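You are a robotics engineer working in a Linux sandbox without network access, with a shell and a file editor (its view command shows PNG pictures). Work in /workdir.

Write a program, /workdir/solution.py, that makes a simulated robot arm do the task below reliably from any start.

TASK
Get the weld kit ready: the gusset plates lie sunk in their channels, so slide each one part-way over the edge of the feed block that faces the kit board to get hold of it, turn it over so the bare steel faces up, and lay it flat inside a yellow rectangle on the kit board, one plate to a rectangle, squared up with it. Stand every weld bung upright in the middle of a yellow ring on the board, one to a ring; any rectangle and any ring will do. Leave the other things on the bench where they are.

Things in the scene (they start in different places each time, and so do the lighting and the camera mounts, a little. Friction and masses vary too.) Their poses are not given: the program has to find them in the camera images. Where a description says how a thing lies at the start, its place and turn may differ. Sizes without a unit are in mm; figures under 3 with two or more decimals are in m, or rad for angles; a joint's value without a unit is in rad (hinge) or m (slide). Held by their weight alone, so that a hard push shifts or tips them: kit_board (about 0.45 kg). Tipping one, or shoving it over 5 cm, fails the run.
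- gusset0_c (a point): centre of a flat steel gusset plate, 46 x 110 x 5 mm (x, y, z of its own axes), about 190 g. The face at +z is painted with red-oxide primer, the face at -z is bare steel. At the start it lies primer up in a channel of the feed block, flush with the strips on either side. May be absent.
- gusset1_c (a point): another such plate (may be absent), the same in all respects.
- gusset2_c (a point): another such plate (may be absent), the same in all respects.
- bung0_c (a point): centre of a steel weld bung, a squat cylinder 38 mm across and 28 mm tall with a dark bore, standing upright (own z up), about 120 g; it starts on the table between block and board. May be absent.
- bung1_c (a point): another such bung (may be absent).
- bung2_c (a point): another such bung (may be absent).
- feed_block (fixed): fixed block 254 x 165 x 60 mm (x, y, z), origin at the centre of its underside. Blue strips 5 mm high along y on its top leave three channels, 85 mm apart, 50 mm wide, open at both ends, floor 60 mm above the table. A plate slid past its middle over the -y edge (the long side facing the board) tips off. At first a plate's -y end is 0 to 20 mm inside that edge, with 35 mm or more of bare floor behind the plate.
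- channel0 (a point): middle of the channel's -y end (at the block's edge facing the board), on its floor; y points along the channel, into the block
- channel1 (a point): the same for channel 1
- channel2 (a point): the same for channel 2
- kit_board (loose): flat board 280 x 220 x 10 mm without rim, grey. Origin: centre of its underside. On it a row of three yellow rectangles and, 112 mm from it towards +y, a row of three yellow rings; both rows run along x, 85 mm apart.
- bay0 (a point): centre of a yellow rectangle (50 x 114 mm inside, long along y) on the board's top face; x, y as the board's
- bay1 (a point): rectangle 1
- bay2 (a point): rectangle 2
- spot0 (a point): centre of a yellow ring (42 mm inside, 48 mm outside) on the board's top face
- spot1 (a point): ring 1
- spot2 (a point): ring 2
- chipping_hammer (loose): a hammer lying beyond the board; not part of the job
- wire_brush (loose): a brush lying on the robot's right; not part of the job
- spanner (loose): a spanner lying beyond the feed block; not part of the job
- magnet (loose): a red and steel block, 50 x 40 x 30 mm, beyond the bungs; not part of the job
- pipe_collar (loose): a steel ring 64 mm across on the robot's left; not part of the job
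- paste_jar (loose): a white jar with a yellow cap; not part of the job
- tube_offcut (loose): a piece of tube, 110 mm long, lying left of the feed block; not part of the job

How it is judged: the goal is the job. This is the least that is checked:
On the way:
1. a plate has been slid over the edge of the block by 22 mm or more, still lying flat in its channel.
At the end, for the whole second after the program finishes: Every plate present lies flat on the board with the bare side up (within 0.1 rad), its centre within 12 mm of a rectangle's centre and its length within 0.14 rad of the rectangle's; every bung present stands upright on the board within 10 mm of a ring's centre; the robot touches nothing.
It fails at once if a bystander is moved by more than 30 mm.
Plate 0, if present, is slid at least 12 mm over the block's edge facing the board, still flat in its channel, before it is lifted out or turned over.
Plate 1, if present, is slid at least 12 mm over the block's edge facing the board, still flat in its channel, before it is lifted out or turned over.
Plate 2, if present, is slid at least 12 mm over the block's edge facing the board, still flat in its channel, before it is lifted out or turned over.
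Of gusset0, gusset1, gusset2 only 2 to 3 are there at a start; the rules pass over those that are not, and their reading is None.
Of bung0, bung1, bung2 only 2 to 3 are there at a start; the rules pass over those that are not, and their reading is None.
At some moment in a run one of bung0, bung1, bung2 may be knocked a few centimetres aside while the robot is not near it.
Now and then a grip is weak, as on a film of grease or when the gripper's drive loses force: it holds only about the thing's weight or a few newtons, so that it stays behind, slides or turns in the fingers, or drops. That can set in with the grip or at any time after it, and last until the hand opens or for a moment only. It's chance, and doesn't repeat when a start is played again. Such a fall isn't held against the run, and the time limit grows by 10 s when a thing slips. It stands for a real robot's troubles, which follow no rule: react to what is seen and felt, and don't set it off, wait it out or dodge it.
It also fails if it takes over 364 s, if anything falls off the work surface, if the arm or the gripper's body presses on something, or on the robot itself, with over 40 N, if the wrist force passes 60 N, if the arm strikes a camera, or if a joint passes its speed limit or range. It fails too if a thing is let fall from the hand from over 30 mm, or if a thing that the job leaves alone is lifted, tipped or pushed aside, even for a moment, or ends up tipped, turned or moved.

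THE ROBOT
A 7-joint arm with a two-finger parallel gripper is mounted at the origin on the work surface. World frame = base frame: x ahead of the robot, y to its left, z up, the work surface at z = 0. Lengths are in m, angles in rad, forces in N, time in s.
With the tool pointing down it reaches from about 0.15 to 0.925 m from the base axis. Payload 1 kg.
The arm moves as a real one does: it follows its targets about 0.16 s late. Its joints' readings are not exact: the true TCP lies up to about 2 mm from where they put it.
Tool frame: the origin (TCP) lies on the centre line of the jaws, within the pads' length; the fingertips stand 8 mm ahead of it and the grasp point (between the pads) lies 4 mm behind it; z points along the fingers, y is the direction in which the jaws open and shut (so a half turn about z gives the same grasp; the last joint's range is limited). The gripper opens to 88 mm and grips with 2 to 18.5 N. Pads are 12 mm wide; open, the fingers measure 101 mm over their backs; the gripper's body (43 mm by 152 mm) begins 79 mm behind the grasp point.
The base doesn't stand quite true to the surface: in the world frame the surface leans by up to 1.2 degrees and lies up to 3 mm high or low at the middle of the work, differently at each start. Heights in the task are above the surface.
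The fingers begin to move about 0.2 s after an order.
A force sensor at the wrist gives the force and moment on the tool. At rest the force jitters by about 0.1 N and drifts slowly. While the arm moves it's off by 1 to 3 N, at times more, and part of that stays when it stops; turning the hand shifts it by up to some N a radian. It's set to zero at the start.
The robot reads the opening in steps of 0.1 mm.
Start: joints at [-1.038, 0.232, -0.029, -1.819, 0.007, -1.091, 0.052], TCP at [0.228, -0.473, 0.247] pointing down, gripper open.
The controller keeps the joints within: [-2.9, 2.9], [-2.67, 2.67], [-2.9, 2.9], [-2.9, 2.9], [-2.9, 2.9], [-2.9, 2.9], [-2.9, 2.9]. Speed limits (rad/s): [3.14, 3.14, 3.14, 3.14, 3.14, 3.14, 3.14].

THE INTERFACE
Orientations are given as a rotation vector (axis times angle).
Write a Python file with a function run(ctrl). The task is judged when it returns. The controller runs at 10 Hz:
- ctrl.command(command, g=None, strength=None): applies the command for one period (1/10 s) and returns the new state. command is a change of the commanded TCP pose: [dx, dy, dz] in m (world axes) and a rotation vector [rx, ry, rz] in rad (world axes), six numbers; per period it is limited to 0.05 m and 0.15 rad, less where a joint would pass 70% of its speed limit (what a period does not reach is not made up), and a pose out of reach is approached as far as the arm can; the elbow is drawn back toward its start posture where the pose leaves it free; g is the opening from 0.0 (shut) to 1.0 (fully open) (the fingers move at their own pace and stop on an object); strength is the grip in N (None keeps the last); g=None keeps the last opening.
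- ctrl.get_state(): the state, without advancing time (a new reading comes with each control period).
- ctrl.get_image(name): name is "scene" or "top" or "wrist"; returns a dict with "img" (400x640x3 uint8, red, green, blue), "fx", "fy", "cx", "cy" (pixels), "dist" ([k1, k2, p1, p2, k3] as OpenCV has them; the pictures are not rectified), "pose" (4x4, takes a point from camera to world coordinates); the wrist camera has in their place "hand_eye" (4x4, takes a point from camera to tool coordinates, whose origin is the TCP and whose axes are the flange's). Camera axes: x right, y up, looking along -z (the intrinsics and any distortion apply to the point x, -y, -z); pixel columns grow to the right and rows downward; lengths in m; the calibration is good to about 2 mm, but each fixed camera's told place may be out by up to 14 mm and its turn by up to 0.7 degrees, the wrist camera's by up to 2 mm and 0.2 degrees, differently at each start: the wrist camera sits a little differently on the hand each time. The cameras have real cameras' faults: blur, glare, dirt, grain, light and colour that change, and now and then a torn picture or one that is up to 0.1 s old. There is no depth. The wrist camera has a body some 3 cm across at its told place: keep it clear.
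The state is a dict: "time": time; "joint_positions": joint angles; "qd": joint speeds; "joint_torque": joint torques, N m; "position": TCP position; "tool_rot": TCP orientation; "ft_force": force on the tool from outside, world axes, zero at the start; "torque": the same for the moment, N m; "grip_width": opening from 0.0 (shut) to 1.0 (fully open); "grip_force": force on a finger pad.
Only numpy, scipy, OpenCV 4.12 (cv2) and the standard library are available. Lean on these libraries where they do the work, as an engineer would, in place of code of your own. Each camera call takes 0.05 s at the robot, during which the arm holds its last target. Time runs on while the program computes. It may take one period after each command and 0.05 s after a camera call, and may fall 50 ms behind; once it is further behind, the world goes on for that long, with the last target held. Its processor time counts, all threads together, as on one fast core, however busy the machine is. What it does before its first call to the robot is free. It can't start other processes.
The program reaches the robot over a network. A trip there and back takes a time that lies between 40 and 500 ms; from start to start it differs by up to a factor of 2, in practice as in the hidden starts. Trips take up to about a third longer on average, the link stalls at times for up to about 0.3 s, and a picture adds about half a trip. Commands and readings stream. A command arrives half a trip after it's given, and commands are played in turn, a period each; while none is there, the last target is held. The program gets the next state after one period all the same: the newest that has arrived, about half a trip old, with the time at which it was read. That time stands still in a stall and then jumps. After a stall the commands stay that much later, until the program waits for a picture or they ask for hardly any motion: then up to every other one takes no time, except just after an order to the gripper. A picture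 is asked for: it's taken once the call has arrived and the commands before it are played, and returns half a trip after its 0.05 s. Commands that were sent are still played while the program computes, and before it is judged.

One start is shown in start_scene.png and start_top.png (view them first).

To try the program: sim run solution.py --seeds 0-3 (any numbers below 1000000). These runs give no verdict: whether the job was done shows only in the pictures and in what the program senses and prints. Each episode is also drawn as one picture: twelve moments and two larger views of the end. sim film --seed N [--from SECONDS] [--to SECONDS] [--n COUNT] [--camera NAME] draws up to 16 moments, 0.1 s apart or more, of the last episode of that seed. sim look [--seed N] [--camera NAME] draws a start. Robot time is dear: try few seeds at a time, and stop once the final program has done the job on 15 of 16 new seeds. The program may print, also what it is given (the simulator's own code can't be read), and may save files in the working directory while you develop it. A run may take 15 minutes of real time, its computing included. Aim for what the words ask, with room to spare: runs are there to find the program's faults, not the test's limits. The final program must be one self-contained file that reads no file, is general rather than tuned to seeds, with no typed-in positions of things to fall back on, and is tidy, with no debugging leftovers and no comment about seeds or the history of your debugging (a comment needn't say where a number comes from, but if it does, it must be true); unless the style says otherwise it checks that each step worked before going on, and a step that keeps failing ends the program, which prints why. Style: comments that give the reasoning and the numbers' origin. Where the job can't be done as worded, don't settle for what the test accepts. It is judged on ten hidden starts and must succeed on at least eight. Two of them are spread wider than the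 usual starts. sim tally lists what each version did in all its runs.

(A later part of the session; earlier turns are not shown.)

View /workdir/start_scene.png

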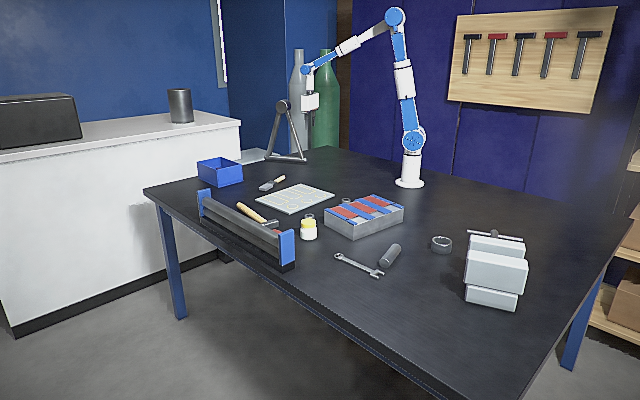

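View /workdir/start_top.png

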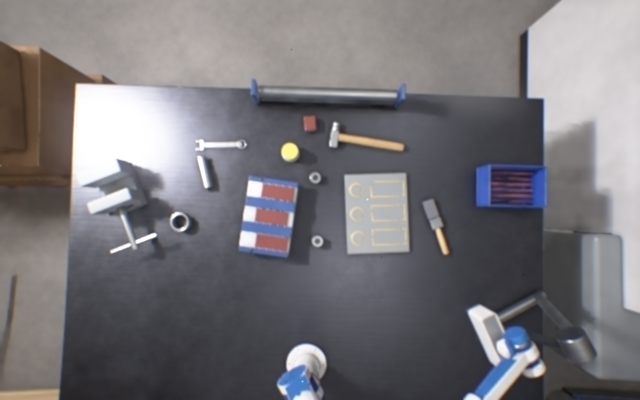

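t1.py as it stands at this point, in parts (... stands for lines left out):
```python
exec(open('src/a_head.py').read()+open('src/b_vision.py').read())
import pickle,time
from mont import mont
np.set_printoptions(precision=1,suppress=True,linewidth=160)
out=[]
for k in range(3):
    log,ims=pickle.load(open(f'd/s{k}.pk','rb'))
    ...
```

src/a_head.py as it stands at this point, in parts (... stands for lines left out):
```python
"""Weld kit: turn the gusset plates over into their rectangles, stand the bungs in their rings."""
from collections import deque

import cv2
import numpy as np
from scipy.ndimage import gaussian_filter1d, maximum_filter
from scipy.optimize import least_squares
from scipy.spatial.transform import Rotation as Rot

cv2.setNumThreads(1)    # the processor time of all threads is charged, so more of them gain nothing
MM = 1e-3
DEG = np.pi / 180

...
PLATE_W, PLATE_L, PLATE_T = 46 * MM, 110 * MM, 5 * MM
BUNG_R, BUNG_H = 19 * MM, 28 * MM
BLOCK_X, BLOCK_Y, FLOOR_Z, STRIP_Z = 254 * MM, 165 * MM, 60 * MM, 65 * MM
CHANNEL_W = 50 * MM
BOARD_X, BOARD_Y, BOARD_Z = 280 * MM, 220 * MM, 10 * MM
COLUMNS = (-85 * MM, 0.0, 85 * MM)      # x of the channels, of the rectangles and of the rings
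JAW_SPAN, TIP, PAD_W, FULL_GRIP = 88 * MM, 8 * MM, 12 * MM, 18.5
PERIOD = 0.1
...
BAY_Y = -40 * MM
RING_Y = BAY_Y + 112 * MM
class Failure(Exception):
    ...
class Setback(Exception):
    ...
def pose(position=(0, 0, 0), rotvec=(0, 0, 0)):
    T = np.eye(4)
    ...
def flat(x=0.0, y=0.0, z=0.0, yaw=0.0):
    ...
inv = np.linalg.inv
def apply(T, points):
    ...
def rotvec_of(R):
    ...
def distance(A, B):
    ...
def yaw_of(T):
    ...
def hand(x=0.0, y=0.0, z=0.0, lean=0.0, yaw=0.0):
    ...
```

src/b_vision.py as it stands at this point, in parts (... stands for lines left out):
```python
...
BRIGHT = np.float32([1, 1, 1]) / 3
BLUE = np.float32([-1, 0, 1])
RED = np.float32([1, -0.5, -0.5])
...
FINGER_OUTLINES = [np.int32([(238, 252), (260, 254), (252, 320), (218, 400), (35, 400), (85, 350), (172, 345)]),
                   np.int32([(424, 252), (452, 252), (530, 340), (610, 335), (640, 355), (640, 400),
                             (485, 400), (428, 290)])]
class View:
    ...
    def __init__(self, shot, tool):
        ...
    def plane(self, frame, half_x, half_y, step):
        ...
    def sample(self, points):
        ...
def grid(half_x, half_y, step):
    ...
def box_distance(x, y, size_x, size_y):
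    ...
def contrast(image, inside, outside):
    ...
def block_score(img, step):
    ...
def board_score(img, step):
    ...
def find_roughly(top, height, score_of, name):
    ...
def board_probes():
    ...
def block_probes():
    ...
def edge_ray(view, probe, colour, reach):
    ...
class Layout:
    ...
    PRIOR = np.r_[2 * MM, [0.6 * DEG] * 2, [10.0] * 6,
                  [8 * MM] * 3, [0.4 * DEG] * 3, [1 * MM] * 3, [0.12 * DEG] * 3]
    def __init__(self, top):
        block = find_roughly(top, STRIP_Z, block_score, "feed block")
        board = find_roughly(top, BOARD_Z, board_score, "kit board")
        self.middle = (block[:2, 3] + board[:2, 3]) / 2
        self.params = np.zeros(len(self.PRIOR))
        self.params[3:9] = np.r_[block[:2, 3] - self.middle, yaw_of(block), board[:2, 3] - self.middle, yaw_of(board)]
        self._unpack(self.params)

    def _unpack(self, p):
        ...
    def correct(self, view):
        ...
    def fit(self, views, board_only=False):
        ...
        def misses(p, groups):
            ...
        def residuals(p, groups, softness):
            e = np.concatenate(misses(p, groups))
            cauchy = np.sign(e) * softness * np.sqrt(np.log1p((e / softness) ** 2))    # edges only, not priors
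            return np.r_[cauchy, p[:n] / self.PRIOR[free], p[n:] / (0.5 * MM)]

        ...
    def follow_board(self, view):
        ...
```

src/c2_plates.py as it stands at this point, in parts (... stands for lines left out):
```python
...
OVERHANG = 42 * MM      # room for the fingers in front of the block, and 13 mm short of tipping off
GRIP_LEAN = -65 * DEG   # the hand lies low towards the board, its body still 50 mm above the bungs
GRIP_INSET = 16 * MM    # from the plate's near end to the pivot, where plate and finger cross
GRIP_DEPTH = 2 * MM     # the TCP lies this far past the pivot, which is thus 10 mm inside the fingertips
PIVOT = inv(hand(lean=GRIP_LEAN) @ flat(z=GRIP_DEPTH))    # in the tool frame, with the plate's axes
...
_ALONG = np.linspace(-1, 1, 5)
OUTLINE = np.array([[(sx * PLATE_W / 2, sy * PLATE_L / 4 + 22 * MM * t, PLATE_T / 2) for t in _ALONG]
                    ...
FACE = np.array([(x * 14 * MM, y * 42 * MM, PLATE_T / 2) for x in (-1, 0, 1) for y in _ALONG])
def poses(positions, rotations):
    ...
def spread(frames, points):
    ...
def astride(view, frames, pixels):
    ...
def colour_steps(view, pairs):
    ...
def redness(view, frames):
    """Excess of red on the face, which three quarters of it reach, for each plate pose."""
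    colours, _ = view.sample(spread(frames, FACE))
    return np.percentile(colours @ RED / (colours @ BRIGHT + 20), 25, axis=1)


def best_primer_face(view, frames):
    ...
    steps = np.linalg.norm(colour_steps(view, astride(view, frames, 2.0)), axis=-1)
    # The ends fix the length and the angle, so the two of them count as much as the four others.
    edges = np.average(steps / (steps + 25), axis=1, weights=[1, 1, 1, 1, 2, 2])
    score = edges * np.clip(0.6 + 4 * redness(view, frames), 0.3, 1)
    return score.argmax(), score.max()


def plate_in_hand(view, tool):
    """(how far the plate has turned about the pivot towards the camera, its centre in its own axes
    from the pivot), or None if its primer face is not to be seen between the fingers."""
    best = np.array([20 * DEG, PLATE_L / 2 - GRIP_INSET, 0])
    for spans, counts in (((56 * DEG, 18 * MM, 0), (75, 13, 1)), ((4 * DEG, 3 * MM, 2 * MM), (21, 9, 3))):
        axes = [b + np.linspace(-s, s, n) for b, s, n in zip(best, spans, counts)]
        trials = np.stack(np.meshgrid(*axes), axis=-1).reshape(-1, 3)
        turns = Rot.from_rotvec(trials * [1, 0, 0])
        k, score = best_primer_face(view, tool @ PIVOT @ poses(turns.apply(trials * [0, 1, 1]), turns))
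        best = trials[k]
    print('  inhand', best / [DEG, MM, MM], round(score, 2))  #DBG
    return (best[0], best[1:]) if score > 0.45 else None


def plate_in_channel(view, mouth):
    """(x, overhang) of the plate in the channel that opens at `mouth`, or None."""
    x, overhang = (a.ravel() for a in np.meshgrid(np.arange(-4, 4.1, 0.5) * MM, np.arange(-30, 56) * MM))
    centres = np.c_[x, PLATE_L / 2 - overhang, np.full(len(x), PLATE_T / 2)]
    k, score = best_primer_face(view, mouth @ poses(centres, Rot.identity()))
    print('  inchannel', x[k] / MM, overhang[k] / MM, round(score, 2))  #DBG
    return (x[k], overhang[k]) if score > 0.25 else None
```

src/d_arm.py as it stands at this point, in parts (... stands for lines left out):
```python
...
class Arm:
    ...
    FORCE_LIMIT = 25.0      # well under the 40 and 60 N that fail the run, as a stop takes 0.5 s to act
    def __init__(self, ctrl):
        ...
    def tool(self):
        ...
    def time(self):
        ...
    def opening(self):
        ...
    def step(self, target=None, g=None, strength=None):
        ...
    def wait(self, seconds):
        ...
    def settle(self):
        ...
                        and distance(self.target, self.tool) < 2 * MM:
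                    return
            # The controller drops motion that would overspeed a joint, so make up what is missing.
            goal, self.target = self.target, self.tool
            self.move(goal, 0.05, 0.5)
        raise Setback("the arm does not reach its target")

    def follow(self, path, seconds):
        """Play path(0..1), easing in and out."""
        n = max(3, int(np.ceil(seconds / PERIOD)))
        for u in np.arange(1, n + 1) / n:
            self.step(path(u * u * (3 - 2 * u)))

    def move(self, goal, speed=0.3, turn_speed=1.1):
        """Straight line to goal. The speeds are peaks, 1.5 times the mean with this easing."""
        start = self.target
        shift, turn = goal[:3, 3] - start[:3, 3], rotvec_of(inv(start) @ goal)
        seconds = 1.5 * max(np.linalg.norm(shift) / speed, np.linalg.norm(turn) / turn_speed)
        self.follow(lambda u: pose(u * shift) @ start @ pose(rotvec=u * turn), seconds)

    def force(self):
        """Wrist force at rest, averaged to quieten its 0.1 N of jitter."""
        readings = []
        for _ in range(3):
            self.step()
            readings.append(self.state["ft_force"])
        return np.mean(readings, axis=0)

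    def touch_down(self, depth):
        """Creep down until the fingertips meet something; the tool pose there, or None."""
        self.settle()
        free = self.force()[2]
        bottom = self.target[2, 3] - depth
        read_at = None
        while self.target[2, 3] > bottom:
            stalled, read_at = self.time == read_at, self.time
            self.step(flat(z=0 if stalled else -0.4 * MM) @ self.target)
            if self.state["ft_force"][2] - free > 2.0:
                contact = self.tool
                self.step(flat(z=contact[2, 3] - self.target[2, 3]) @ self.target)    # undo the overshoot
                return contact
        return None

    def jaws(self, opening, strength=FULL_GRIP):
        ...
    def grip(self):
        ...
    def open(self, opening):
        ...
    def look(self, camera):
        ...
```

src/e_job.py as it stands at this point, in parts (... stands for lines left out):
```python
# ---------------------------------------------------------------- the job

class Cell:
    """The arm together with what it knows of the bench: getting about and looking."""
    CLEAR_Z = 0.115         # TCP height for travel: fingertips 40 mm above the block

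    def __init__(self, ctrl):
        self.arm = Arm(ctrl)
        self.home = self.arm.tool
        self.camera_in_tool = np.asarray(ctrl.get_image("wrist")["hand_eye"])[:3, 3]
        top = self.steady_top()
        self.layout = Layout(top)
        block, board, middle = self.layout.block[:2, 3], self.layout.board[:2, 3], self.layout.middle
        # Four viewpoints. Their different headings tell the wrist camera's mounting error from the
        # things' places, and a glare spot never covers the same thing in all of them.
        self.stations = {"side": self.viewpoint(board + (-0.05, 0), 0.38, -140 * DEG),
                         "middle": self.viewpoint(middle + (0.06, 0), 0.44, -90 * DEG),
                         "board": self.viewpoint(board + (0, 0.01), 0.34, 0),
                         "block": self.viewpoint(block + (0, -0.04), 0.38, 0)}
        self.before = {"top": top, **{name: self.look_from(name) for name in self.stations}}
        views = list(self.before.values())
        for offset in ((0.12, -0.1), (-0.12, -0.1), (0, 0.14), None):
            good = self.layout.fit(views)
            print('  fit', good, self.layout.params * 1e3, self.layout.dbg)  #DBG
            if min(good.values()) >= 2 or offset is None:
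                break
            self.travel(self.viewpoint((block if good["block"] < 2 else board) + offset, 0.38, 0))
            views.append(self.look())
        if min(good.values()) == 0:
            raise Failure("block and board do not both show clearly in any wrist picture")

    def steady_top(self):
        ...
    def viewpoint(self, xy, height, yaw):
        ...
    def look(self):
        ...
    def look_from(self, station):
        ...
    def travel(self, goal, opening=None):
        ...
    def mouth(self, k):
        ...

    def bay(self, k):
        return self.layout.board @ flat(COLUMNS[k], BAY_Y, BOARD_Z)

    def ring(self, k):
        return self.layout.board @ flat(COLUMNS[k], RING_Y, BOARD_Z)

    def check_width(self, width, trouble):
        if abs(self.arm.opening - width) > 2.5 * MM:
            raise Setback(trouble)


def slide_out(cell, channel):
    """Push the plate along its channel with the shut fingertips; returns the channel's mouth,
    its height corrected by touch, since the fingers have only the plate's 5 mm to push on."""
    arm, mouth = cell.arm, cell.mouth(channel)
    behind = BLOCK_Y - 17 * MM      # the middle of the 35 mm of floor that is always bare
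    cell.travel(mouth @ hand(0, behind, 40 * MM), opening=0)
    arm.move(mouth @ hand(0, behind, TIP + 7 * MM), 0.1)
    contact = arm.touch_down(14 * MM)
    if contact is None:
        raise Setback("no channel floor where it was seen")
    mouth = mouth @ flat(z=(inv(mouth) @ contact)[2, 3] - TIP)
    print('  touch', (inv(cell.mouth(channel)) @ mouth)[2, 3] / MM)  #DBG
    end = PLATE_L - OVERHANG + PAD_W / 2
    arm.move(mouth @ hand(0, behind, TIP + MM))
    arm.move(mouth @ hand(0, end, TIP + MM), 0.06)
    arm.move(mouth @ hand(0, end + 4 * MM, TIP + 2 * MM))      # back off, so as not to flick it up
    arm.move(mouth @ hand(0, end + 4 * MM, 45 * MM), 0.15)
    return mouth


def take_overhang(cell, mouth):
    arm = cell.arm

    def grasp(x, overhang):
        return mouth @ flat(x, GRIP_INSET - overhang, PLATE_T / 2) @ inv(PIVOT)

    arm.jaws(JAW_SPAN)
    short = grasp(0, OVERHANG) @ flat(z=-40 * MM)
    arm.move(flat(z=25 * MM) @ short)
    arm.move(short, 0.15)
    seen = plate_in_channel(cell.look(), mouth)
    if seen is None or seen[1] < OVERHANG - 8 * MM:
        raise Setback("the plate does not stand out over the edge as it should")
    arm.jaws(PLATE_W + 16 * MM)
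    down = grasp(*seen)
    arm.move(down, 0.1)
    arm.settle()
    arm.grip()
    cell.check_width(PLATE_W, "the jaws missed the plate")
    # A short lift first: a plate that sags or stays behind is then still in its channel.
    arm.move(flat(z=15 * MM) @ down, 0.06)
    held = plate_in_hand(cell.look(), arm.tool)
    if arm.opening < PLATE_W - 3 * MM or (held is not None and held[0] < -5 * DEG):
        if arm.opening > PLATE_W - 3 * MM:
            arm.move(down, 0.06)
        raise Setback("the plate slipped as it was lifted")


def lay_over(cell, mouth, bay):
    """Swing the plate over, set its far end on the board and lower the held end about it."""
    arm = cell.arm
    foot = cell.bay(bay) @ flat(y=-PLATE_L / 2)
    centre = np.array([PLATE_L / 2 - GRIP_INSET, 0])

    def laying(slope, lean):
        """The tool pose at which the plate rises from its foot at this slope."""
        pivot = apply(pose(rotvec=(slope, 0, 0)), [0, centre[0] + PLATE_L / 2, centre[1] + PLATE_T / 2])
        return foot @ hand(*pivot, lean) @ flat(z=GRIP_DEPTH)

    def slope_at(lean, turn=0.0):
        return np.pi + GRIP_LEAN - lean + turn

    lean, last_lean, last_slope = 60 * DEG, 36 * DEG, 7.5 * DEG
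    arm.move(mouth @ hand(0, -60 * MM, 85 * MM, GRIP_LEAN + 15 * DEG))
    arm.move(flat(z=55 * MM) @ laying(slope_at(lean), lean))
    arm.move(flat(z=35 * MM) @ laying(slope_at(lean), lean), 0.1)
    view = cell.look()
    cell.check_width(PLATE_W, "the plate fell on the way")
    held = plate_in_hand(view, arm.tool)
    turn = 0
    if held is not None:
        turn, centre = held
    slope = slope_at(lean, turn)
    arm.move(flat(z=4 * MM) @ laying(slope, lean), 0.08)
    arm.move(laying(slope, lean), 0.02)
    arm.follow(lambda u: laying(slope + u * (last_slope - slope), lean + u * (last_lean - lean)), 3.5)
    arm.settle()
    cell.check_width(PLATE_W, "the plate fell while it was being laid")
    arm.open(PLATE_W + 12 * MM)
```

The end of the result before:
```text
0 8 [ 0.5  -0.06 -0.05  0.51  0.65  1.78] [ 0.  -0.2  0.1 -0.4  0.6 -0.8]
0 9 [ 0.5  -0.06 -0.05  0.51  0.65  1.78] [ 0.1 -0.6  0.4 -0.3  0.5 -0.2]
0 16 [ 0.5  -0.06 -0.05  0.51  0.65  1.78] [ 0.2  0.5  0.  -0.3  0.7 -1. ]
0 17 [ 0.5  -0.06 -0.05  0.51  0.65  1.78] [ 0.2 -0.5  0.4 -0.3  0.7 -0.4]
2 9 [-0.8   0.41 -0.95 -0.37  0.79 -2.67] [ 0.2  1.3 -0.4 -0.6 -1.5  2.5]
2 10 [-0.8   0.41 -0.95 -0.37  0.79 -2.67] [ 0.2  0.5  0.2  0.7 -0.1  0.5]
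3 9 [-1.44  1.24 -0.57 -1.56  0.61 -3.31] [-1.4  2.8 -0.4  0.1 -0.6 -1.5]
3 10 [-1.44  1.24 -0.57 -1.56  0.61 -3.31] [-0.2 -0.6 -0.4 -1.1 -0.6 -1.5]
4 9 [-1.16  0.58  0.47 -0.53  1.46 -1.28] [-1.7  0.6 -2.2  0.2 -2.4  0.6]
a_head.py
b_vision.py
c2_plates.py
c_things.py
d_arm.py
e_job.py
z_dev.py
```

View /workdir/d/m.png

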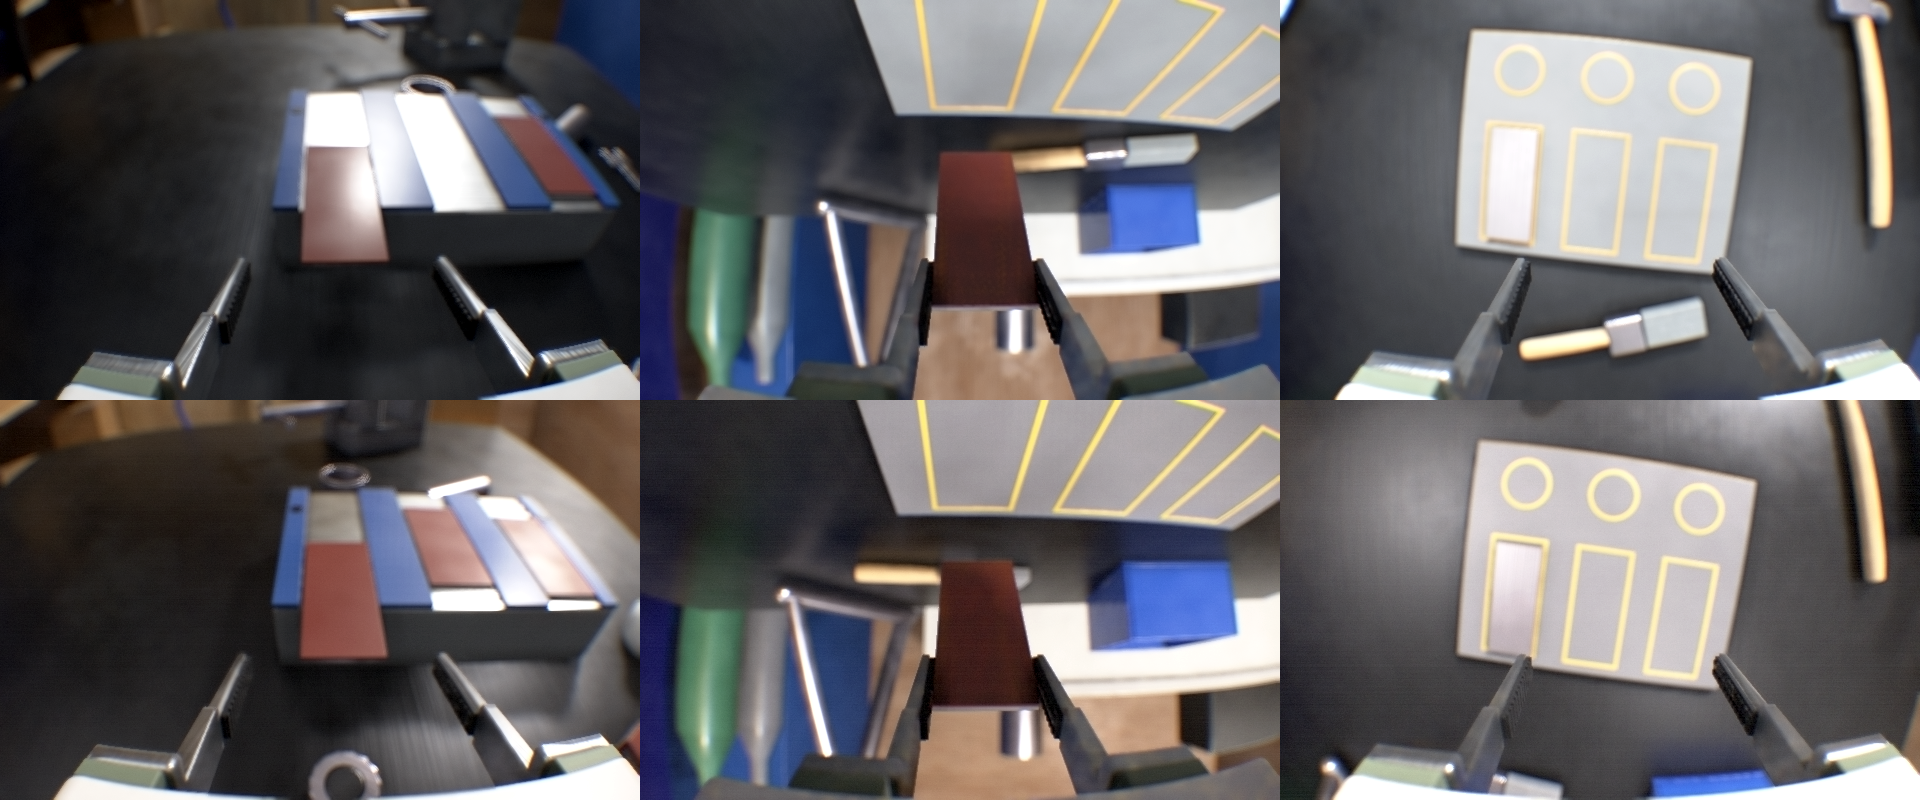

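```bash
cd /workdir; mv src/c_things.py src/c1_bungs.py; python3 - <<'E'
import re
def sub(fn,*pairs):
    s=open(fn).read()
    for a,b in pairs:
        assert a in s,(fn,a); s=s.replace(a,b)
    open(fn,'w').write(s)
sub('src/a_head.py',('import least_squares','import differential_evolution, least_squares'))
sub('src/b_vision.py',
('''        self.params = np.zeros(len(self.PRIOR))
''','''        self.floor_points = np.zeros((0, 3))    # where the fingertips have touched a channel's floor
        self.params = np.zeros(len(self.PRIOR))
'''),
('''            return np.r_[cauchy, p[:n] / self.PRIOR[free], p[n:] / (0.5 * MM)]''',
'''            felt = apply(inv(self.block), self.floor_points)[:, 2] - FLOOR_Z
            return np.r_[cauchy, p[:n] / self.PRIOR[free], p[n:] / (0.5 * MM), felt / (0.3 * MM)]'''))
s=open('src/c2_plates.py').read()
a=s.index('def plate_in_hand');b=s.index('def plate_in_channel')
s=s[:a]+'''def plate_in_hand(view, tool):
    """(how far the plate has turned about the pivot towards the camera, how far its far end is
    from the pivot), or None if its primer face does not show clearly between the fingers."""
    best = np.array([20 * DEG, 0, PLATE_L / 2 - GRIP_INSET])    # turn; x and y of the centre from the pivot
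    for spans, counts in (((56 * DEG, MM, 18 * MM), (75, 2, 13)), ((4 * DEG, 1.5 * MM, 3 * MM), (17, 5, 7))):
        axes = [b + np.linspace(-s, s, n) for b, s, n in zip(best, spans, counts)]
        trials = np.stack(np.meshgrid(*axes), axis=-1).reshape(-1, 3)
        turns = Rot.from_rotvec(trials * [1, 0, 0])
        centres = turns.apply(np.c_[trials[:, 1:], np.zeros(len(trials))])
        k, score = best_primer_face(view, tool @ PIVOT @ poses(centres, turns))
        best = trials[k]
    print('  inhand', best / [DEG, MM, MM], round(score, 2))  #DBG
    # In trial pictures true fits scored about 0.7, a false one under glare 0.5.
    return (best[0], best[2] + PLATE_L / 2) if score > 0.56 else None


'''+s[b:].replace('score > 0.25','score > 0.15')+'''def exposure_ratio(now, before):
    """Per colour, how much brighter a picture is than an earlier one from the same place."""
    return np.median((now.img[::8, ::8] + 5) / (before.img[::8, ::8] + 5), axis=(0, 1))


class PlateFinder:
    """Finds a plate that lies anywhere, either face up, from pairs of pictures (now, at the start).

    Bare steel is nearly the board's grey and the yellow rectangles have a plate's shape, so only
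    edges count that were not there at the start and do not belong to one of the other plates.
    """

    def __init__(self, layout, pairs, others):
        self.layout, self.others = layout, others
        self.pairs = [(now, before, exposure_ratio(now, before)) for now, before in pairs]

    def unclaimed(self, points):
        free = np.ones(points.shape[:-1], bool)
        for other in self.others:
            local = apply(inv(other), points)
            free &= box_distance(local[..., 0], local[..., 1], PLATE_W, PLATE_L) > 6 * MM
        return free

    def score(self, frames, pixels):
        free = self.unclaimed(spread(frames, OUTLINE)).mean(axis=2)
        strengths = []
        for now, before, gain in self.pairs:
            pairs = astride(now, frames, pixels if now.on_wrist else max(1.0, pixels / 3))
            step = colour_steps(now, pairs)
            new = np.minimum(*np.linalg.norm([step, step - gain * colour_steps(before, pairs)], axis=-1))
            strengths.append(new / (new + 15))
        # Any one view may miss the plate or be blinded, so each stretch is judged by its best three.
        return np.mean(np.sort(strengths, axis=0)[-3:].mean(axis=0) * free, axis=1)

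    def fit(self, near, shift, turn, tilt, heights, pixels):
        """(score, pose) of the best plate about the level frame `near`, its lowest edge within `heights`."""
        def frames(p):
            # Cubing the tilts spends most of the search on plates that lie nearly flat.
            turns = Rot.from_euler("ZXY", np.c_[p[2], tilt * p[3] ** 3, tilt / 2 * p[4] ** 3])
            rise = abs(turns.as_matrix()[:, 2]) @ [PLATE_W / 2, PLATE_L / 2, PLATE_T / 2]
            return near @ poses(np.c_[p[0], p[1], p[5] + rise], turns)

        bounds = [(-shift, shift)] * 2 + [(-turn, turn), (-1, 1), (-1, 1), heights]
        best = differential_evolution(lambda p: -self.score(frames(p), pixels), bounds, popsize=20 if tilt else 8,
                                      maxiter=35 if tilt else 20, tol=0, recombination=0.9, seed=0, polish=False,
                                      vectorized=True, updating="deferred")
        return -best.fun, frames(best.x[:, None])[0]

    def in_bay(self, bay):
        return self.fit(bay, 10 * MM, 6 * DEG, 0, (0, 0.1 * MM), 1.5)

    def changed_spots(self):
        """Level frames at the three places off the block where the bench has changed most."""
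        bench, size = self.layout.bench, (0.30, 0.48, 4 * MM)
        changes = []
        for now, before, gain in self.pairs:
            (img, seen), (old, _) = (view.plane(bench @ flat(z=15 * MM), *size) for view in (now, before))
            change = img - gain * old
            change = np.linalg.norm(cv2.blur(change, (3, 3)) - cv2.blur(change, (45, 45)), axis=-1)
            changes.append(change / (change + 25) * seen)
        x, y = grid(*size)
        points = apply(bench, np.dstack([x, y, 0 * x]))
        on_block = apply(inv(self.layout.block), points)
        counts = self.unclaimed(points) & (box_distance(on_block[..., 0], on_block[..., 1] - 25 * MM,
                                                        BLOCK_X, BLOCK_Y + 50 * MM) > 0)
        change = cv2.GaussianBlur(np.sort(changes, axis=0)[-2] * counts, (0, 0), 5)
        peaks = np.flatnonzero(change == maximum_filter(change, 15))
        return [bench @ flat(x.flat[k], y.flat[k]) for k in peaks[np.argsort(-change.flat[peaks])][:3]]

    def anywhere(self, mouth):
        """(score, pose) of the best plate on the bench, on the board, or on the block by this channel."""
        starts = [(spot, (0, BOARD_Z + PLATE_T)) for spot in self.changed_spots()]
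        starts.append((mouth @ flat(y=30 * MM), (0, PLATE_T)))
        fits = []
        for near, heights in starts:
            rough = inv(near) @ self.fit(near, 35 * MM, 100 * DEG, 75 * DEG, heights, 5.0)[1]
            tilt = min(np.arccos(rough[2, 2]) * 2 + 15 * DEG, 80 * DEG)
            fits.append(self.fit(near @ flat(*rough[:2, 3], 0, yaw_of(rough)), 8 * MM, 10 * DEG, tilt, heights, 1.5))
        print('  anywhere', [(round(s, 2), T[:3, 3]) for s, T in fits])  #DBG
        return max(fits, key=lambda fit: fit[0])


'''
open('src/c2_plates.py','w').write(s)

sub('src/d_arm.py',
('''    def force(self):
        """Wrist force at rest, averaged to quieten its 0.1 N of jitter."""''','''    def feel(self, name):
        """A reading of the wrist sensor at rest, averaged to quieten its jitter."""'''),
('readings.append(self.state["ft_force"])','readings.append(self.state[name])'),
('self.force()[2]','self.feel("ft_force")[2]'),
('''depth):
        """Creep down until the fingertips meet something; the tool pose there, or None."""''','''depth, speed=4 * MM):
        """Creep down until the hand, or what it holds, meets something; the tool pose there, or None.

        The arm was measured to be about 8 N/mm stiff and to stop 0.35 s late, so every mm/s of
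        speed costs some 3 N. While the readings stall, the target stands still too.
        """'''),
('-0.4 * MM','-speed * PERIOD'),('turn_speed=1.1','turn_speed=0.95'))

s=open('src/e_job.py').read()
s=s[:s.index('    def check_width')]
s=s.replace('''        views = list(self.before.values())
''','''        self.survey = list(self.before.values())
''').replace('self.layout.fit(views)','self.layout.fit(self.survey)').replace('views.append(self.look())','self.survey.append(self.look())')
s=s.replace('board + (-0.05, 0), 0.38','board + (0, 0.03), 0.42').replace('board + (0, 0.01), 0.34','board + (0, -0.01), 0.32').replace('block + (0, -0.04), 0.38','block + (0, -0.045), 0.40').replace('middle + (0.06, 0), 0.44','middle + (0.03, 0), 0.44')
s=s.replace("self.layout.params * 1e3, self.layout.dbg","(self.layout.params * 1e3).round(1)")
s+='''    def holds(self, width):
        return abs(self.arm.opening - width) < 2.5 * MM

    def check_holds(self, width, trouble):
        if not self.holds(width):
            raise Setback(trouble)

    def recover(self, setback):
        """Report a setback and free the hand; what it still holds is set down, not dropped."""
        arm = self.arm
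        print(f"{arm.time:.0f} s: {setback}")
        if self.holds(PLATE_W) or self.holds(2 * BUNG_R):
            arm.touch_down(arm.target[2, 3], 6 * MM)
        if arm.opening > 2 * MM:
            arm.open(min(arm.opening + 12 * MM, JAW_SPAN))

    def plate_channels(self):
        """The channels that hold a plate. Primer measured 0.3 or more in redness and bare floor 0;
        glare only ever lowers it, so the best view counts."""
        plates = np.array([self.mouth(k) @ flat(0, 65 * MM, PLATE_T / 2) for k in range(3)])
        return [k for k, red in enumerate(np.max([redness(v, plates) for v in self.survey], axis=0)) if red > 0.15]

    def off_board(self, points):
        return box_distance(*apply(inv(self.layout.board), points).T[:2], BOARD_X, BOARD_Y)

    def off_block(self, points):
        return box_distance(*apply(inv(self.layout.block), points).T[:2], BLOCK_X, BLOCK_Y)

    def bungs_in(self, views, near=None):
        """Top-face centres of the bungs in these views: all of them, or finely those near a point."""
        bench = self.layout.bench
        frame, size = bench, (0.32, 0.42, 2 * MM)
        if near is not None:
            frame, size = bench @ flat(*apply(inv(bench), near)[:2]), (0.13, 0.10, MM)
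        found = []
        for view in views:
            # A bung within 8 mm of the board's edge may stand on either level; the better score decides.
            found += [f for f in find_bungs(view, frame @ flat(z=BUNG_H), *size) if self.off_board(f[1]) > -8 * MM]
            found += [f for f in find_bungs(view, frame @ flat(z=BOARD_Z + BUNG_H), *size)
                      if self.off_board(f[1]) < 8 * MM]
        bungs = []
        for _, point in sorted(found, key=lambda f: -f[0]):
            # The spanner's eye and the pipe collar, which are round too, lie past the block's front.
            in_front = apply(inv(self.layout.block), point)[1] < -BLOCK_Y / 2 + 20 * MM
            if in_front and all(apart(point, other) > 1.5 * BUNG_R for other in bungs):
                bungs.append(point)
        return bungs

    def finger_room(self, tool, opening, bungs):
        """The least gap between the open fingers and the block or one of these bungs."""
        corners = finger_prints(tool, opening)
        return min([self.off_block(corners).min()] + [apart(corners, bung).min() - BUNG_R for bung in bungs])


def apart(a, b):
    """Distance as seen from above."""
    return np.linalg.norm((a - b)[..., :2], axis=-1)


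def finger_prints(tool, opening):
    """Points that cover the cross-sections of both fingers, each (101 - 88) / 2 mm thick."""
    return apply(tool, [(x, side * (opening / 2 + y), 0) for x in (-PAD_W / 2, 0, PAD_W / 2)
                        for y in (0, 3.25 * MM, 6.5 * MM) for side in (-1, 1)])


'''
s=s.replace("# ---------------------------------------------------------------- the job","# ---------------------------------------------------------------- the work cell")
open('src/e_job.py','w').write(s)
E
cat > src/f_steps.py <<'E'
# ---------------------------------------------------------------- handling the plates

PLATE_OPENING = PLATE_W + 16 * MM   # 8 mm to spare on either side, yet clear of a neighbouring plate


def slide_out(cell, channel):
    """Push the plate along its channel with the shut fingertips; returns the channel's mouth,
    its height corrected by touch, since the fingers have only the plate's 5 mm to push on."""
    arm, mouth = cell.arm, cell.mouth(channel)
    behind = BLOCK_Y - 17 * MM      # the middle of the 35 mm of floor that is always bare
    cell.travel(mouth @ hand(0, behind, 45 * MM), opening=0)
    arm.settle()
    arm.move(mouth @ hand(0, behind, TIP + 7 * MM), 0.1)
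    contact = arm.touch_down(14 * MM)
    if contact is None:
        raise Setback("no channel floor where it was seen")
    print('  touch', ((inv(mouth) @ contact)[2, 3] - TIP) / MM)  #DBG
    arm.move(flat(z=MM) @ arm.target)
    # The pictures cannot tell how far along the hand the camera sits; the touch does.
    cell.layout.floor_points = np.vstack([cell.layout.floor_points, apply(contact, [0, 0, TIP])])
    cell.layout.fit(cell.survey)
    mouth = cell.mouth(channel)
    mouth = mouth @ flat(z=(inv(mouth) @ contact)[2, 3] - TIP)
    end = PLATE_L - OVERHANG + PAD_W / 2
    arm.move(mouth @ hand(0, end, TIP + MM), 0.06)
    arm.move(mouth @ hand(0, end + 4 * MM, TIP + 2 * MM))      # back off, so as not to flick the plate up
    arm.move(mouth @ hand(0, end + 4 * MM, 45 * MM), 0.15)
    return mouth


def take_overhang(cell, mouth):
    """Grip the overhanging end by its side edges and lift the plate clear of the strips."""
    arm = cell.arm

    def grasp(x, overhang):
        return mouth @ flat(x, GRIP_INSET - overhang, PLATE_T / 2) @ inv(PIVOT)

    arm.jaws(JAW_SPAN)
    short = grasp(0, OVERHANG) @ flat(z=-40 * MM)
    arm.move(flat(z=25 * MM) @ short)
    arm.move(short, 0.15)
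    for _ in range(2):      # a picture may be torn
        seen = plate_in_channel(cell.look(), mouth)
        if seen is not None and seen[1] > OVERHANG - 8 * MM:
            break
    else:
        raise Setback("the plate does not stand out over the edge as it should")
    arm.jaws(PLATE_OPENING)
    down = grasp(*seen)
    arm.move(down, 0.1)
    arm.settle()
    arm.grip()
    cell.check_holds(PLATE_W, "the jaws missed the plate")
    # A short lift first: a plate that sags or stays behind is then still in its channel. Held
    # level it was measured to load the wrist with 0.33 N m; hanging from its near end, half that.
    unloaded = arm.feel("torque")
    arm.move(flat(z=12 * MM) @ down, 0.06)
    arm.settle()
    load = (unloaded - arm.feel("torque")) @ mouth[:3, 0]
    print('  load', load)  #DBG
    cell.check_holds(PLATE_W, "the plate stayed behind")
    if load < 0.19:
        held = plate_in_hand(cell.look(), arm.tool)
        if held is None or held[0] < -5 * DEG:
            arm.move(down, 0.03)
            arm.open(PLATE_OPENING)
            raise Setback("the plate sagged as it was lifted")


def lay_over(cell, mouth, bay):
    """Swing the plate over, set its far end on the board and lower the held end about it.

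    The hand swings through 125 degrees, which leaves the plate 55 degrees short of flat. It cannot
    go on, for the camera is then underneath it, so the board turns the plate the rest of the way
    in the fingers. That was measured to take 3 to 7 N, mostly straight down on the board.
    """
    arm = cell.arm
    foot = bay @ flat(y=-PLATE_L / 2)
    turn, reach, lean = 0.0, PLATE_L - GRIP_INSET, 60 * DEG

    def laying(slope, lean):
        """The tool pose at which the plate rises from its foot at this slope."""
        return foot @ hand(*apply(pose(rotvec=(slope, 0, 0)), [0, reach, PLATE_T / 2]), lean) @ flat(z=GRIP_DEPTH)

    # Both ends of the swing are high enough for a plate that hangs straight down to clear the bungs.
    arm.move(mouth @ hand(0, -60 * MM, 80 * MM, GRIP_LEAN + 15 * DEG))
    cell.check_holds(PLATE_W, "the plate fell by the block")
    above = flat(z=48 * MM) @ laying(np.pi + GRIP_LEAN - lean, lean)
    for last_try in (False, True):
        arm.move(above)
        held = plate_in_hand(cell.look(), arm.tool) or plate_in_hand(cell.look(), arm.tool)
        cell.check_holds(PLATE_W, "the plate fell on the way")
        if held is None:
            # It has turned away until it is edge-on to the camera. With this lean the arc below
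            # meets it somewhere, however far it has gone.
            turn, lean = 0.0, 40 * DEG
        else:
            turn, reach = held
            lean = np.clip(60 * DEG + turn, 36 * DEG, 70 * DEG)     # at 70 the camera is 10 mm above a bung
        slope = np.pi + GRIP_LEAN - lean + turn
        # At the end the camera is higher than the block and the fingertips are 3 mm above the board.
        last_lean, last_slope = 36 * DEG, np.arcsin(12 * MM / reach)
        try:
            if slope > 65 * DEG:    # too steep to give way if it is longer than thought: feel for the board
                arm.move(flat(z=12 * MM) @ laying(slope, lean), 0.08)
                if arm.touch_down(18 * MM, 6 * MM) is not None:
                    reach += (arm.target[2, 3] - laying(slope, lean)[2, 3] - MM) / np.sin(slope)
            else:
                arm.move(flat(z=4 * MM) @ laying(slope, lean), 0.08)
            arm.move(laying(slope, lean), 0.02)
            arm.follow(lambda u: laying(slope + u * (last_slope - slope), lean + u * (last_lean - lean)), 3.5,
                       lambda: cell.check_holds(PLATE_W, "the plate fell while it was being laid"))
            arm.settle()
            break
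        except Setback:
            if last_try or not cell.holds(PLATE_W):
                raise
    cell.check_holds(PLATE_W, "the plate fell while it was being laid")
    arm.open(PLATE_OPENING)


def carry_flat(cell, plate, goal, bungs):
    """Pick a stray plate up from above by its side edges and set it down, same face up, on goal."""
    arm = cell.arm
    if not -150 * DEG < yaw_of(plate) < 30 * DEG:       # the half turn that suits the last joint
        plate = plate @ flat(yaw=np.pi)
    # Square to the plate, but no more than 25 degrees from upright.
    pitch = np.arcsin(plate[2, 1])
    lean = pitch - np.clip(pitch, -25 * DEG, 25 * DEG)
    grips = [hand(0, y * MM, 0, lean) @ flat(z=PLATE_T / 2 - TIP) for y in (0, 10, -10, 20, -20, 30, -30)]
    grip = max(grips, key=lambda g: min(cell.finger_room(plate @ g, PLATE_OPENING, bungs), 4 * MM))
    down = plate @ grip
    cell.travel(flat(z=0.1) @ down, opening=PLATE_OPENING)
    # Slowly from above a bung's height, in case something unseen lies beside the plate.
    arm.move(flat(z=34 * MM) @ down, 0.15)
    if arm.touch_down(40 * MM, 7 * MM) is not None:
        arm.move(flat(z=0.3 * MM) @ arm.target)
    if arm.target[2, 3] > down[2, 3] + 10 * MM:
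        raise Setback("something beside the plate is in the fingers' way")
    arm.grip()
    print('  flatgrip', (arm.target[2, 3] - down[2, 3]) / MM, arm.opening)  #DBG
    cell.check_holds(PLATE_W, "the jaws missed the stray plate")
    place = goal @ flat(z=PLATE_T / 2) @ grip
    if distance(place, down) < 30 * MM:
        arm.move(flat(z=10 * MM) @ arm.target, 0.05)
    else:
        height = max(place[2, 3], down[2, 3]) + 55 * MM
        arm.move(flat(z=height - arm.target[2, 3]) @ arm.target, 0.1)
        arm.move(flat(z=height - place[2, 3]) @ place, 0.2)
        arm.settle()
    cell.check_holds(PLATE_W, "the stray plate slipped out of the fingers")
    arm.move(flat(z=14 * MM) @ place, 0.06)
    arm.touch_down(20 * MM, 5 * MM)
    cell.check_holds(PLATE_W, "the stray plate slipped out of the fingers")
    arm.open(PLATE_OPENING)


class Plate:
    """One plate's way from its channel to the rectangle with the same number."""
    FOUND = 0.36    # PlateFinder score from which a fit is believed

    def __init__(self, cell, number):
        self.cell, self.number = cell, number
        self.pose = cell.mouth(number) @ flat(0, 65 * MM, PLATE_T / 2)
        self.primer_up = True
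        self.corrections = 0
        self.bungs_near = []

    def offset_from(self, frame):
        """(x, y, z, turn) in a frame; a half turn makes no difference to a plate."""
        local = inv(frame) @ self.pose
        return *local[:3, 3], (yaw_of(local) + np.pi / 2) % np.pi - np.pi / 2

    def in_channel(self):
        x, y, z, turn = self.offset_from(self.cell.mouth(self.number))
        return self.primer_up and abs(x) < 6 * MM and y > 0 and abs(z) < 10 * MM and abs(turn) < 4 * DEG

    def in_place(self):
        """The rectangle leaves 2 mm all round and the cameras are good to about 2 mm. A plate that
        has been set right twice is left alone at up to 7 mm: the measurement is the likelier fault."""
        x, y, z, turn = self.offset_from(self.cell.bay(self.number))
        slack = 1.0 if self.corrections < 2 else 1.75
        return (not self.primer_up and np.hypot(x, y) < 4 * MM * slack and abs(turn) < 2.5 * DEG * slack
                and abs(z) < 10 * MM)

    def locate(self, others, laid):
        """Find the plate. If the hand has just laid it in its rectangle, one picture mostly does."""
        cell = self.cell
        views = {"board": cell.look_from("board")}
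        cell.layout.follow_board(views["board"])
        if laid and self.match(views, others, anywhere=False) and self.in_place():
            return
        views.update({name: cell.look_from(name) for name in ("block", "middle", "side", "top")})
        self.bungs_near = cell.bungs_in(views.values())
        if laid and self.match(views, others, anywhere=False) and self.in_place():
            return
        mouth = cell.mouth(self.number)
        seen = plate_in_channel(views["block"], mouth)
        if seen is not None:
            self.pose, self.primer_up = mouth @ flat(seen[0], PLATE_L / 2 - seen[1], PLATE_T / 2), True
            if self.shows_primer(views):
                return
        if not self.match(views, others, anywhere=True):
            raise Failure(f"plate {self.number} is nowhere to be seen")

    def shows_primer(self, views):
        return max(redness(view, self.pose[None])[0] for view in views.values()) > 0.15

    def match(self, views, others, anywhere):
        cell = self.cell
        finder = PlateFinder(cell.layout, [(view, cell.before[name]) for name, view in views.items()],
                             [other.pose for other in others if other is not self])
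        score, found = finder.in_bay(cell.bay(self.number))
        if anywhere:
            score, found = max((score, found), finder.anywhere(cell.mouth(self.number)), key=lambda fit: fit[0])
        self.pose = found
        self.primer_up = self.shows_primer(views)
        print('  match', round(cell.arm.time), len(views), round(score, 2), (self.offset_from(cell.bay(self.number)) / np.array([MM, MM, MM, DEG])).round(1), self.pose[2, :2].round(2), self.primer_up)  #DBG
        return score > self.FOUND

    def bring_home(self, others):
        """Do whatever the plate's present lie calls for, until it is in its rectangle."""
        cell = self.cell
        for _ in range(7):
            if self.in_place():
                return
            laid = False
            try:
                if self.in_channel():
                    mouth = slide_out(cell, self.number)
                    take_overhang(cell, mouth)
                    lay_over(cell, mouth, cell.bay(self.number))
                    laid = True
                elif self.primer_up:    # only at the block's edge can it be gripped for turning
                    print(f"{cell.arm.time:.0f} s: taking plate {self.number} back to its channel")
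                    carry_flat(cell, self.pose, cell.mouth(self.number) @ flat(y=60 * MM), self.bungs_near)
                else:
                    print(f"{cell.arm.time:.0f} s: setting plate {self.number} right")
                    carry_flat(cell, self.pose, cell.bay(self.number), self.bungs_near)
                    self.corrections += 1
                    laid = True
            except Setback as setback:
                cell.recover(setback)
            self.locate(others, laid)
        if not self.in_place():
            raise Failure(f"plate {self.number} is not in its rectangle after seven tries")


# ---------------------------------------------------------------- handling the bungs

BUNG_OPENING = 2 * BUNG_R + 14 * MM


def bung_heading(cell, view, point, neighbours, preferred):
    """The hand's heading that leaves the fingers most room round a bung's top at `point`."""
    def cost(yaw):
        tool = hand(*point, yaw=yaw)
        room = min(cell.finger_room(tool, BUNG_OPENING, neighbours), 12 * MM)
        # Things without a model here (hammer, magnet) show as uneven colour under the fingers.
        prints = np.vstack([finger_prints(flat(z=-10 * MM) @ tool, BUNG_OPENING + extra) for extra in (6 * MM, 20 * MM)])
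        clutter = view.sample(prints[None])[0][0].std(axis=0).max()
        return -room / MM + min(clutter / 8, 6) + 2 * abs(yaw - preferred)

    return min(np.arange(-160, 21, 10) * DEG, key=cost)


def stand_bung(cell, point, ring):
    """Take the bung last seen at `point` and stand it on the ring."""
    arm = cell.arm
    # Look again from close by, as it may have been knocked; from another side if glare hides it.
    for yaw in (-90 * DEG, 0):
        cell.travel(hand(*point[:2], point[2] + 0.1, yaw=yaw) @ flat(x=-35 * MM), opening=JAW_SPAN)
        view = cell.look()
        seen = sorted(cell.bungs_in([view], near=point), key=lambda bung: apart(bung, point))
        if seen and apart(seen[0], point) < BUNG_R:
            break
    else:
        raise Setback("a bung is no longer where it was seen")
    point = seen[0]
    yaw = bung_heading(cell, view, point, seen[1:], yaw)
    # Fingertips 6 mm above what the bung stands on, or 4 mm above the board if they would meet its edge.
    down = hand(*point[:2], point[2] - BUNG_H + 6 * MM + TIP, yaw=yaw)
    if cell.off_board(finger_prints(down, BUNG_OPENING)).min() < 5 * MM:
        down[2, 3] += max(0, BOARD_Z + 4 * MM + TIP - (inv(cell.layout.board) @ down)[2, 3])
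    arm.jaws(BUNG_OPENING)
    arm.move(flat(z=60 * MM) @ down)
    arm.settle()
    arm.move(down, 0.1)
    arm.settle()
    arm.grip()
    cell.check_holds(2 * BUNG_R, "the jaws missed the bung")
    depth = down[2, 3] - point[2]
    top = apply(ring, [0, 0, BUNG_H])
    over = hand(*top[:2], top[2] + depth + BUNG_H + 8 * MM, yaw=-90 * DEG)      # 8 mm over the other bungs
    arm.move(flat(z=over[2, 3] - down[2, 3]) @ down, 0.15)
    lifted = arm.target
    arm.move(over, 0.25)
    view = cell.look()
    cell.check_holds(2 * BUNG_R, "the bung slipped out of the fingers")
    neighbours = cell.bungs_in([view], near=top)
    if any(apart(bung, top) < 2 * BUNG_R + 3 * MM for bung in neighbours):
        arm.move(lifted, 0.25)
        raise Setback("another bung has got in the way on the ring")
    place = hand(*top[:2], top[2] + depth, yaw=bung_heading(cell, view, top, neighbours, -90 * DEG))
    arm.move(flat(z=BUNG_H + 8 * MM) @ place)
    # The last stretch goes by touch, since the bung may have slid down in the fingers.
    arm.move(flat(z=15 * MM) @ place, 0.06)
    contact = arm.touch_down(30 * MM, 6 * MM)
    print('  bung', round(arm.time), yaw / DEG, (arm.target[2, 3] - place[2, 3]) / MM)  #DBG
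    cell.check_holds(2 * BUNG_R, "the bung slipped out of the fingers")
    if contact is None:
        raise Setback("the bung did not meet the board")
    arm.open(BUNG_OPENING)


def sort_bungs(cell, bungs, tolerance):
    """(the bungs that are not in the middle of a ring, the rings that have no bung in their middle)."""
    rings = [cell.ring(k) for k in range(3)]
    return ([b for b in bungs if all(apart(b, ring[:3, 3]) > tolerance for ring in rings)],
            [ring for ring in rings if all(apart(b, ring[:3, 3]) > tolerance for b in bungs)])


def stand_bungs(cell, bungs, tolerance):
    """One pass over the loose bungs. The nearest pair of bung and ring goes first, so a bung that
    lies across a ring is out of the way before another one is brought to it."""
    loose, rings = sort_bungs(cell, bungs, tolerance)
    while loose and rings:
        gaps = [[apart(bung, ring[:3, 3]) for ring in rings] for bung in loose]
        i, k = np.unravel_index(np.argmin(gaps), (len(loose), len(rings)))
        try:
            stand_bung(cell, loose.pop(i), rings.pop(k))
        except Setback as setback:
            cell.recover(setback)
            return


# ---------------------------------------------------------------- the job

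def make_kit(ctrl):
    cell = Cell(ctrl)
    plates = [Plate(cell, k) for k in cell.plate_channels()]
    # Counted picture by picture: a bung knocked between two pictures would otherwise count twice.
    bung_count = min(3, max(len(cell.bungs_in([view])) for view in cell.before.values()))
    print(f"{cell.arm.time:.0f} s: found {len(plates)} plates and {bung_count} bungs")
    if len(plates) < 2 or bung_count < 2:
        raise Failure("there should be at least two plates and two bungs")

    # Plates first: while one is laid, the hand and its camera are low over the rings.
    for plate in plates:
        plate.bring_home(plates)

    for attempt in range(8):
        # As for the plates: 2 mm of room in the ring and 2 mm for the cameras, more on later passes.
        tolerance = (4 if attempt < 4 else 7) * MM
        view = cell.look_from("board")
        cell.layout.follow_board(view)
        bungs = cell.bungs_in([view], near=cell.ring(1)[:3, 3])
        if len(bungs) < bung_count:
            bungs = cell.bungs_in([view, cell.look_from("top"), cell.look_from("middle")])
        print('  bungs', [(apply(inv(cell.ring(1)), b)[:2] / MM).round(1) for b in bungs])  #DBG
        if len(bungs) < bung_count or sort_bungs(cell, bungs, tolerance)[0]:
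            stand_bungs(cell, bungs, tolerance)
            continue
        # Something that fell or was knocked may have shifted a plate since it was laid.
        doubtful = [p for p in plates if not (p.match({"board": view}, plates, anywhere=False) and p.in_place())]
        for plate in doubtful:
            plate.locate(plates, laid=True)
        if all(plate.in_place() for plate in plates):
            print(f"{cell.arm.time:.0f} s: the kit is ready")
            return
        for plate in plates:
            plate.bring_home(plates)
    raise Failure("not all the bungs are seen standing in rings after eight passes")


def run(ctrl):
    try:
        make_kit(ctrl)
    except (Failure, Setback) as reason:
        print(f"Stopped: {reason}")
E
python3 - <<'E'
s=open('/workdir/src/d_arm.py').read()
s=s.replace('''    def follow(self, path, seconds):
        """Play path(0..1), easing in and out."""''','''    def follow(self, path, seconds, check=lambda: None):
        """Play path(0..1), easing in and out, with a call to check after every period."""''').replace('''(3 - 2 * u)))
''','''(3 - 2 * u)))
            check()
''')
open('/workdir/src/d_arm.py','w').write(s)
s=open('/workdir/src/c2_plates.py').read()
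s=s.replace('''    colours, _ = view.sample(spread(frames, FACE))
    return np.percentile(colours @ RED /''','''    colours, seen = view.sample(spread(frames, FACE))
    return np.percentile(seen * (colours @ RED) /''')
open('/workdir/src/c2_plates.py','w').write(s)
E
cat > build.sh <<'E'
cat src/[a-f]*.py src/z_dev.py > dev.py
cat src/[a-f]*.py | grep -v '#DBG' | grep -v 'self.dbg' > solution.py
E
sh build.sh; sim run dev.py --seeds 0-2
```

```text
seed 0: ran (232.25 s, 4.88 s of it while the program computed)
  peaks (forces smoothed over 0.04 s; joint_speed as a share of its limit): {'wrist_N': 17.87, 'joint_speed': 0.57}
  printed:
      fit {'board': np.int64(3), 'block': np.int64(1)} [   3.1   10.6    6.6  -10.5  250.8 -115.4    2.9 -248.4   68.6   -1.5    3.7    6.5   -1.4    1.5   -9.2   -1.1   -1.     0.5    0.2    0.2   -0.2]
      fit {'board': np.int64(3), 'block': np.int64(2)} [   3.1   11.4    7.6  -10.4  250.6 -114.7    2.9 -248.4   68.7   -1.3    3.5    7.2   -1.5    1.4   -9.    -1.1   -1.2    0.5   -0.1   -0.    -0.1]
    18 s: found 2 plates and 3 bungs
      touch -0.4631467531316727
      inchannel 3.0 41.0 0.74
      load 0.4264444071338811
      inhand [ 0.3243 -0.25   39.    ] 0.83
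      match 51 1 0.15 [ 1.9 -6.2  2.5  0.4] [-0.01  0.01] False
      match 66 5 0.48 [1.7 2.6 2.6 0.3] [-0.01  0.01] False
      touch 0.4961916845777417
      inchannel 2.5 41.0 0.75
      load 0.30108738744263314
      inhand [ 0.3243 -0.25   39.    ] 0.78
      match 103 1 0.19 [-5.5 -5.5  2.5  1.2] [-0.    0.01] False
      match 118 5 0.47 [-0.4  2.   2.6  1. ] [-0.    0.01] False
      bungs [array([-32.5, 259.7]), array([-83.6, 156.9]), array([167.5, 194. ])]
      bung 145 -90.0 0.32265298877830195
      bung 161 -90.0 0.09290410840921345
      bung 178 -90.0 0.4095570706547334
      bungs [array([2.2, 0.7]), array([86.4,  1. ]), array([-84.1,  -1.4])]
      match 191 1 0.12 [ 2.4 -6.3  2.5  1.3] [-0.    0.01] False
      match 191 1 0.18 [-5.4 -0.9  2.6  0.2] [-0.    0.01] False
      match 196 1 0.12 [ 2.3 -3.   2.5  0.6] [-0.    0.01] False
      match 211 5 0.49 [1.6 1.6 2.5 0.2] [-0.    0.01] False
      match 215 1 0.18 [-5.5 -0.3  2.6  0.3] [-0.    0.01] False
      match 230 5 0.48 [-0.1  1.5  2.5  0.9] [-0.    0.01] False
    230 s: the kit is ready
    rec 7
seed 1: ran (146.94 s, 2.57 s of it while the program computed)
  peaks (forces smoothed over 0.04 s; joint_speed as a share of its limit): {'wrist_N': 19.23, 'joint_speed': 0.5}
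  printed:
      fit {'board': np.int64(3), 'block': np.int64(3)} [  -0.3    0.6   19.3   43.   141.3  106.8  -30.2 -173.9  -28.2    4.8   -5.1   -5.1    1.8    9.5    1.8    0.3   -0.4   -0.     0.4    0.9   -0.3]
    15 s: found 2 plates and 3 bungs
      touch 0.15184635130315732
      inchannel 1.5 40.0 0.71
      load 0.4077819968650459
      inhand [ 0.3243 -0.25   38.    ] 0.81
      match 49 1 0.72 [ 0.7 -1.4  2.5  1.1] [-0.02  0.  ] False
      touch 0.34730799111296756
      inchannel 1.5 41.0 0.76
      load 0.331561302037131
      inhand [ 0.3243 -0.25   39.    ] 0.84
      match 81 1 0.71 [ 0.8 -0.1  2.5 -0.4] [-0.02  0.  ] False
      bungs [array([-70.3,  88.3]), array([208.7,  56.3]), array([-23.5, 131.6])]
      bung 105 -90.0 0.2632703641222908
      bung 125 10.0 1.0191341128131006
      bung 140 -90.0 0.2947862206958973
      bungs [array([-83.1,   0.6]), array([87. ,  1.6]), array([2. , 1.1])]
      match 145 1 0.71 [ 0.9 -1.5  2.6  1.5] [-0.02  0.  ] False
      match 145 1 0.72 [ 0.9  0.   2.6 -0.5] [-0.02  0.  ] False
    145 s: the kit is ready
    rec 5
seed 2: ran (211.97 s, 2.98 s of it while the program computed)
  peaks (forces smoothed over 0.04 s; joint_speed as a share of its limit): {'wrist_N': 14.64, 'joint_speed': 0.58}
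  printed:
      fit {'board': np.int64(3), 'block': np.int64(2)} [  -2.6   12.7   -1.6   53.1  237.4  -98.   -71.2 -239.4 -133.6    3.     5.2    6.5   -3.8   -0.4   -1.8   -0.9   -0.9   -0.9   -0.2   -1.    -3.7]
    16 s: found 3 plates and 3 bungs
      touch 1.2572678831179185
      inchannel 3.5 42.0 0.43
      load 0.22056562339233732
      inhand [ 1.3378 -1.     40.    ] 0.53
      inhand [ 1.3243 -1.     40.    ] 0.53
      match 53 1 0.77 [ 1.3 -2.7  2.6  0.8] [-0.    0.01] False
      touch 0.22046438939673368
      inchannel 3.0 42.0 0.41
      load 0.344952380964162
      inhand [ 0.8243 -0.25   39.    ] 0.78
      match 87 1 0.76 [ 1.3 -0.9  2.6  0.3] [-0.    0.01] False
      touch 0.21309201844948306
      inchannel 3.0 43.0 0.57
      load 0.21814886792492247
      inhand [ 7.8919 -0.25   42.    ] 0.69
      match 121 1 0.63 [1.8 2.2 2.5 0.4] [0.   0.01] False
      bungs [array([ 72.2, 302.6]), array([-78. , 278.4]), array([147.1, 135.1])]
      bung 144 -90.0 0.07307857960209621
      bung 162 -90.0 -0.04548690232079877
    176 s: the bung slipped out of the fingers
      bungs [array([ 75.8, 305.2]), array([-87.1,   0.8]), array([86.6, -0.1])]
      bung 205 -29.999999999999996 0.44770807562403286
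      bungs [array([-87. ,   1.4]), array([1. , 0.1]), array([88.5,  1.9])]
      match 210 1 0.79 [ 1.5 -2.7  2.6  0.8] [0.   0.01] False
      match 210 1 0.76 [ 1.4 -1.2  2.6  0.4] [0.   0.01] False
      match 210 1 0.68 [ 2.   2.   2.5 -0. ] [0.   0.01] False
    210 s: the kit is ready
    rec 6
seed 0 drawn, picture: /workdir/pics/film_12_0.png
seed 1 drawn, picture: /workdir/pics/film_12_1.png
seed 2 drawn, picture: /workdir/pics/film_12_2.png
3 run
```

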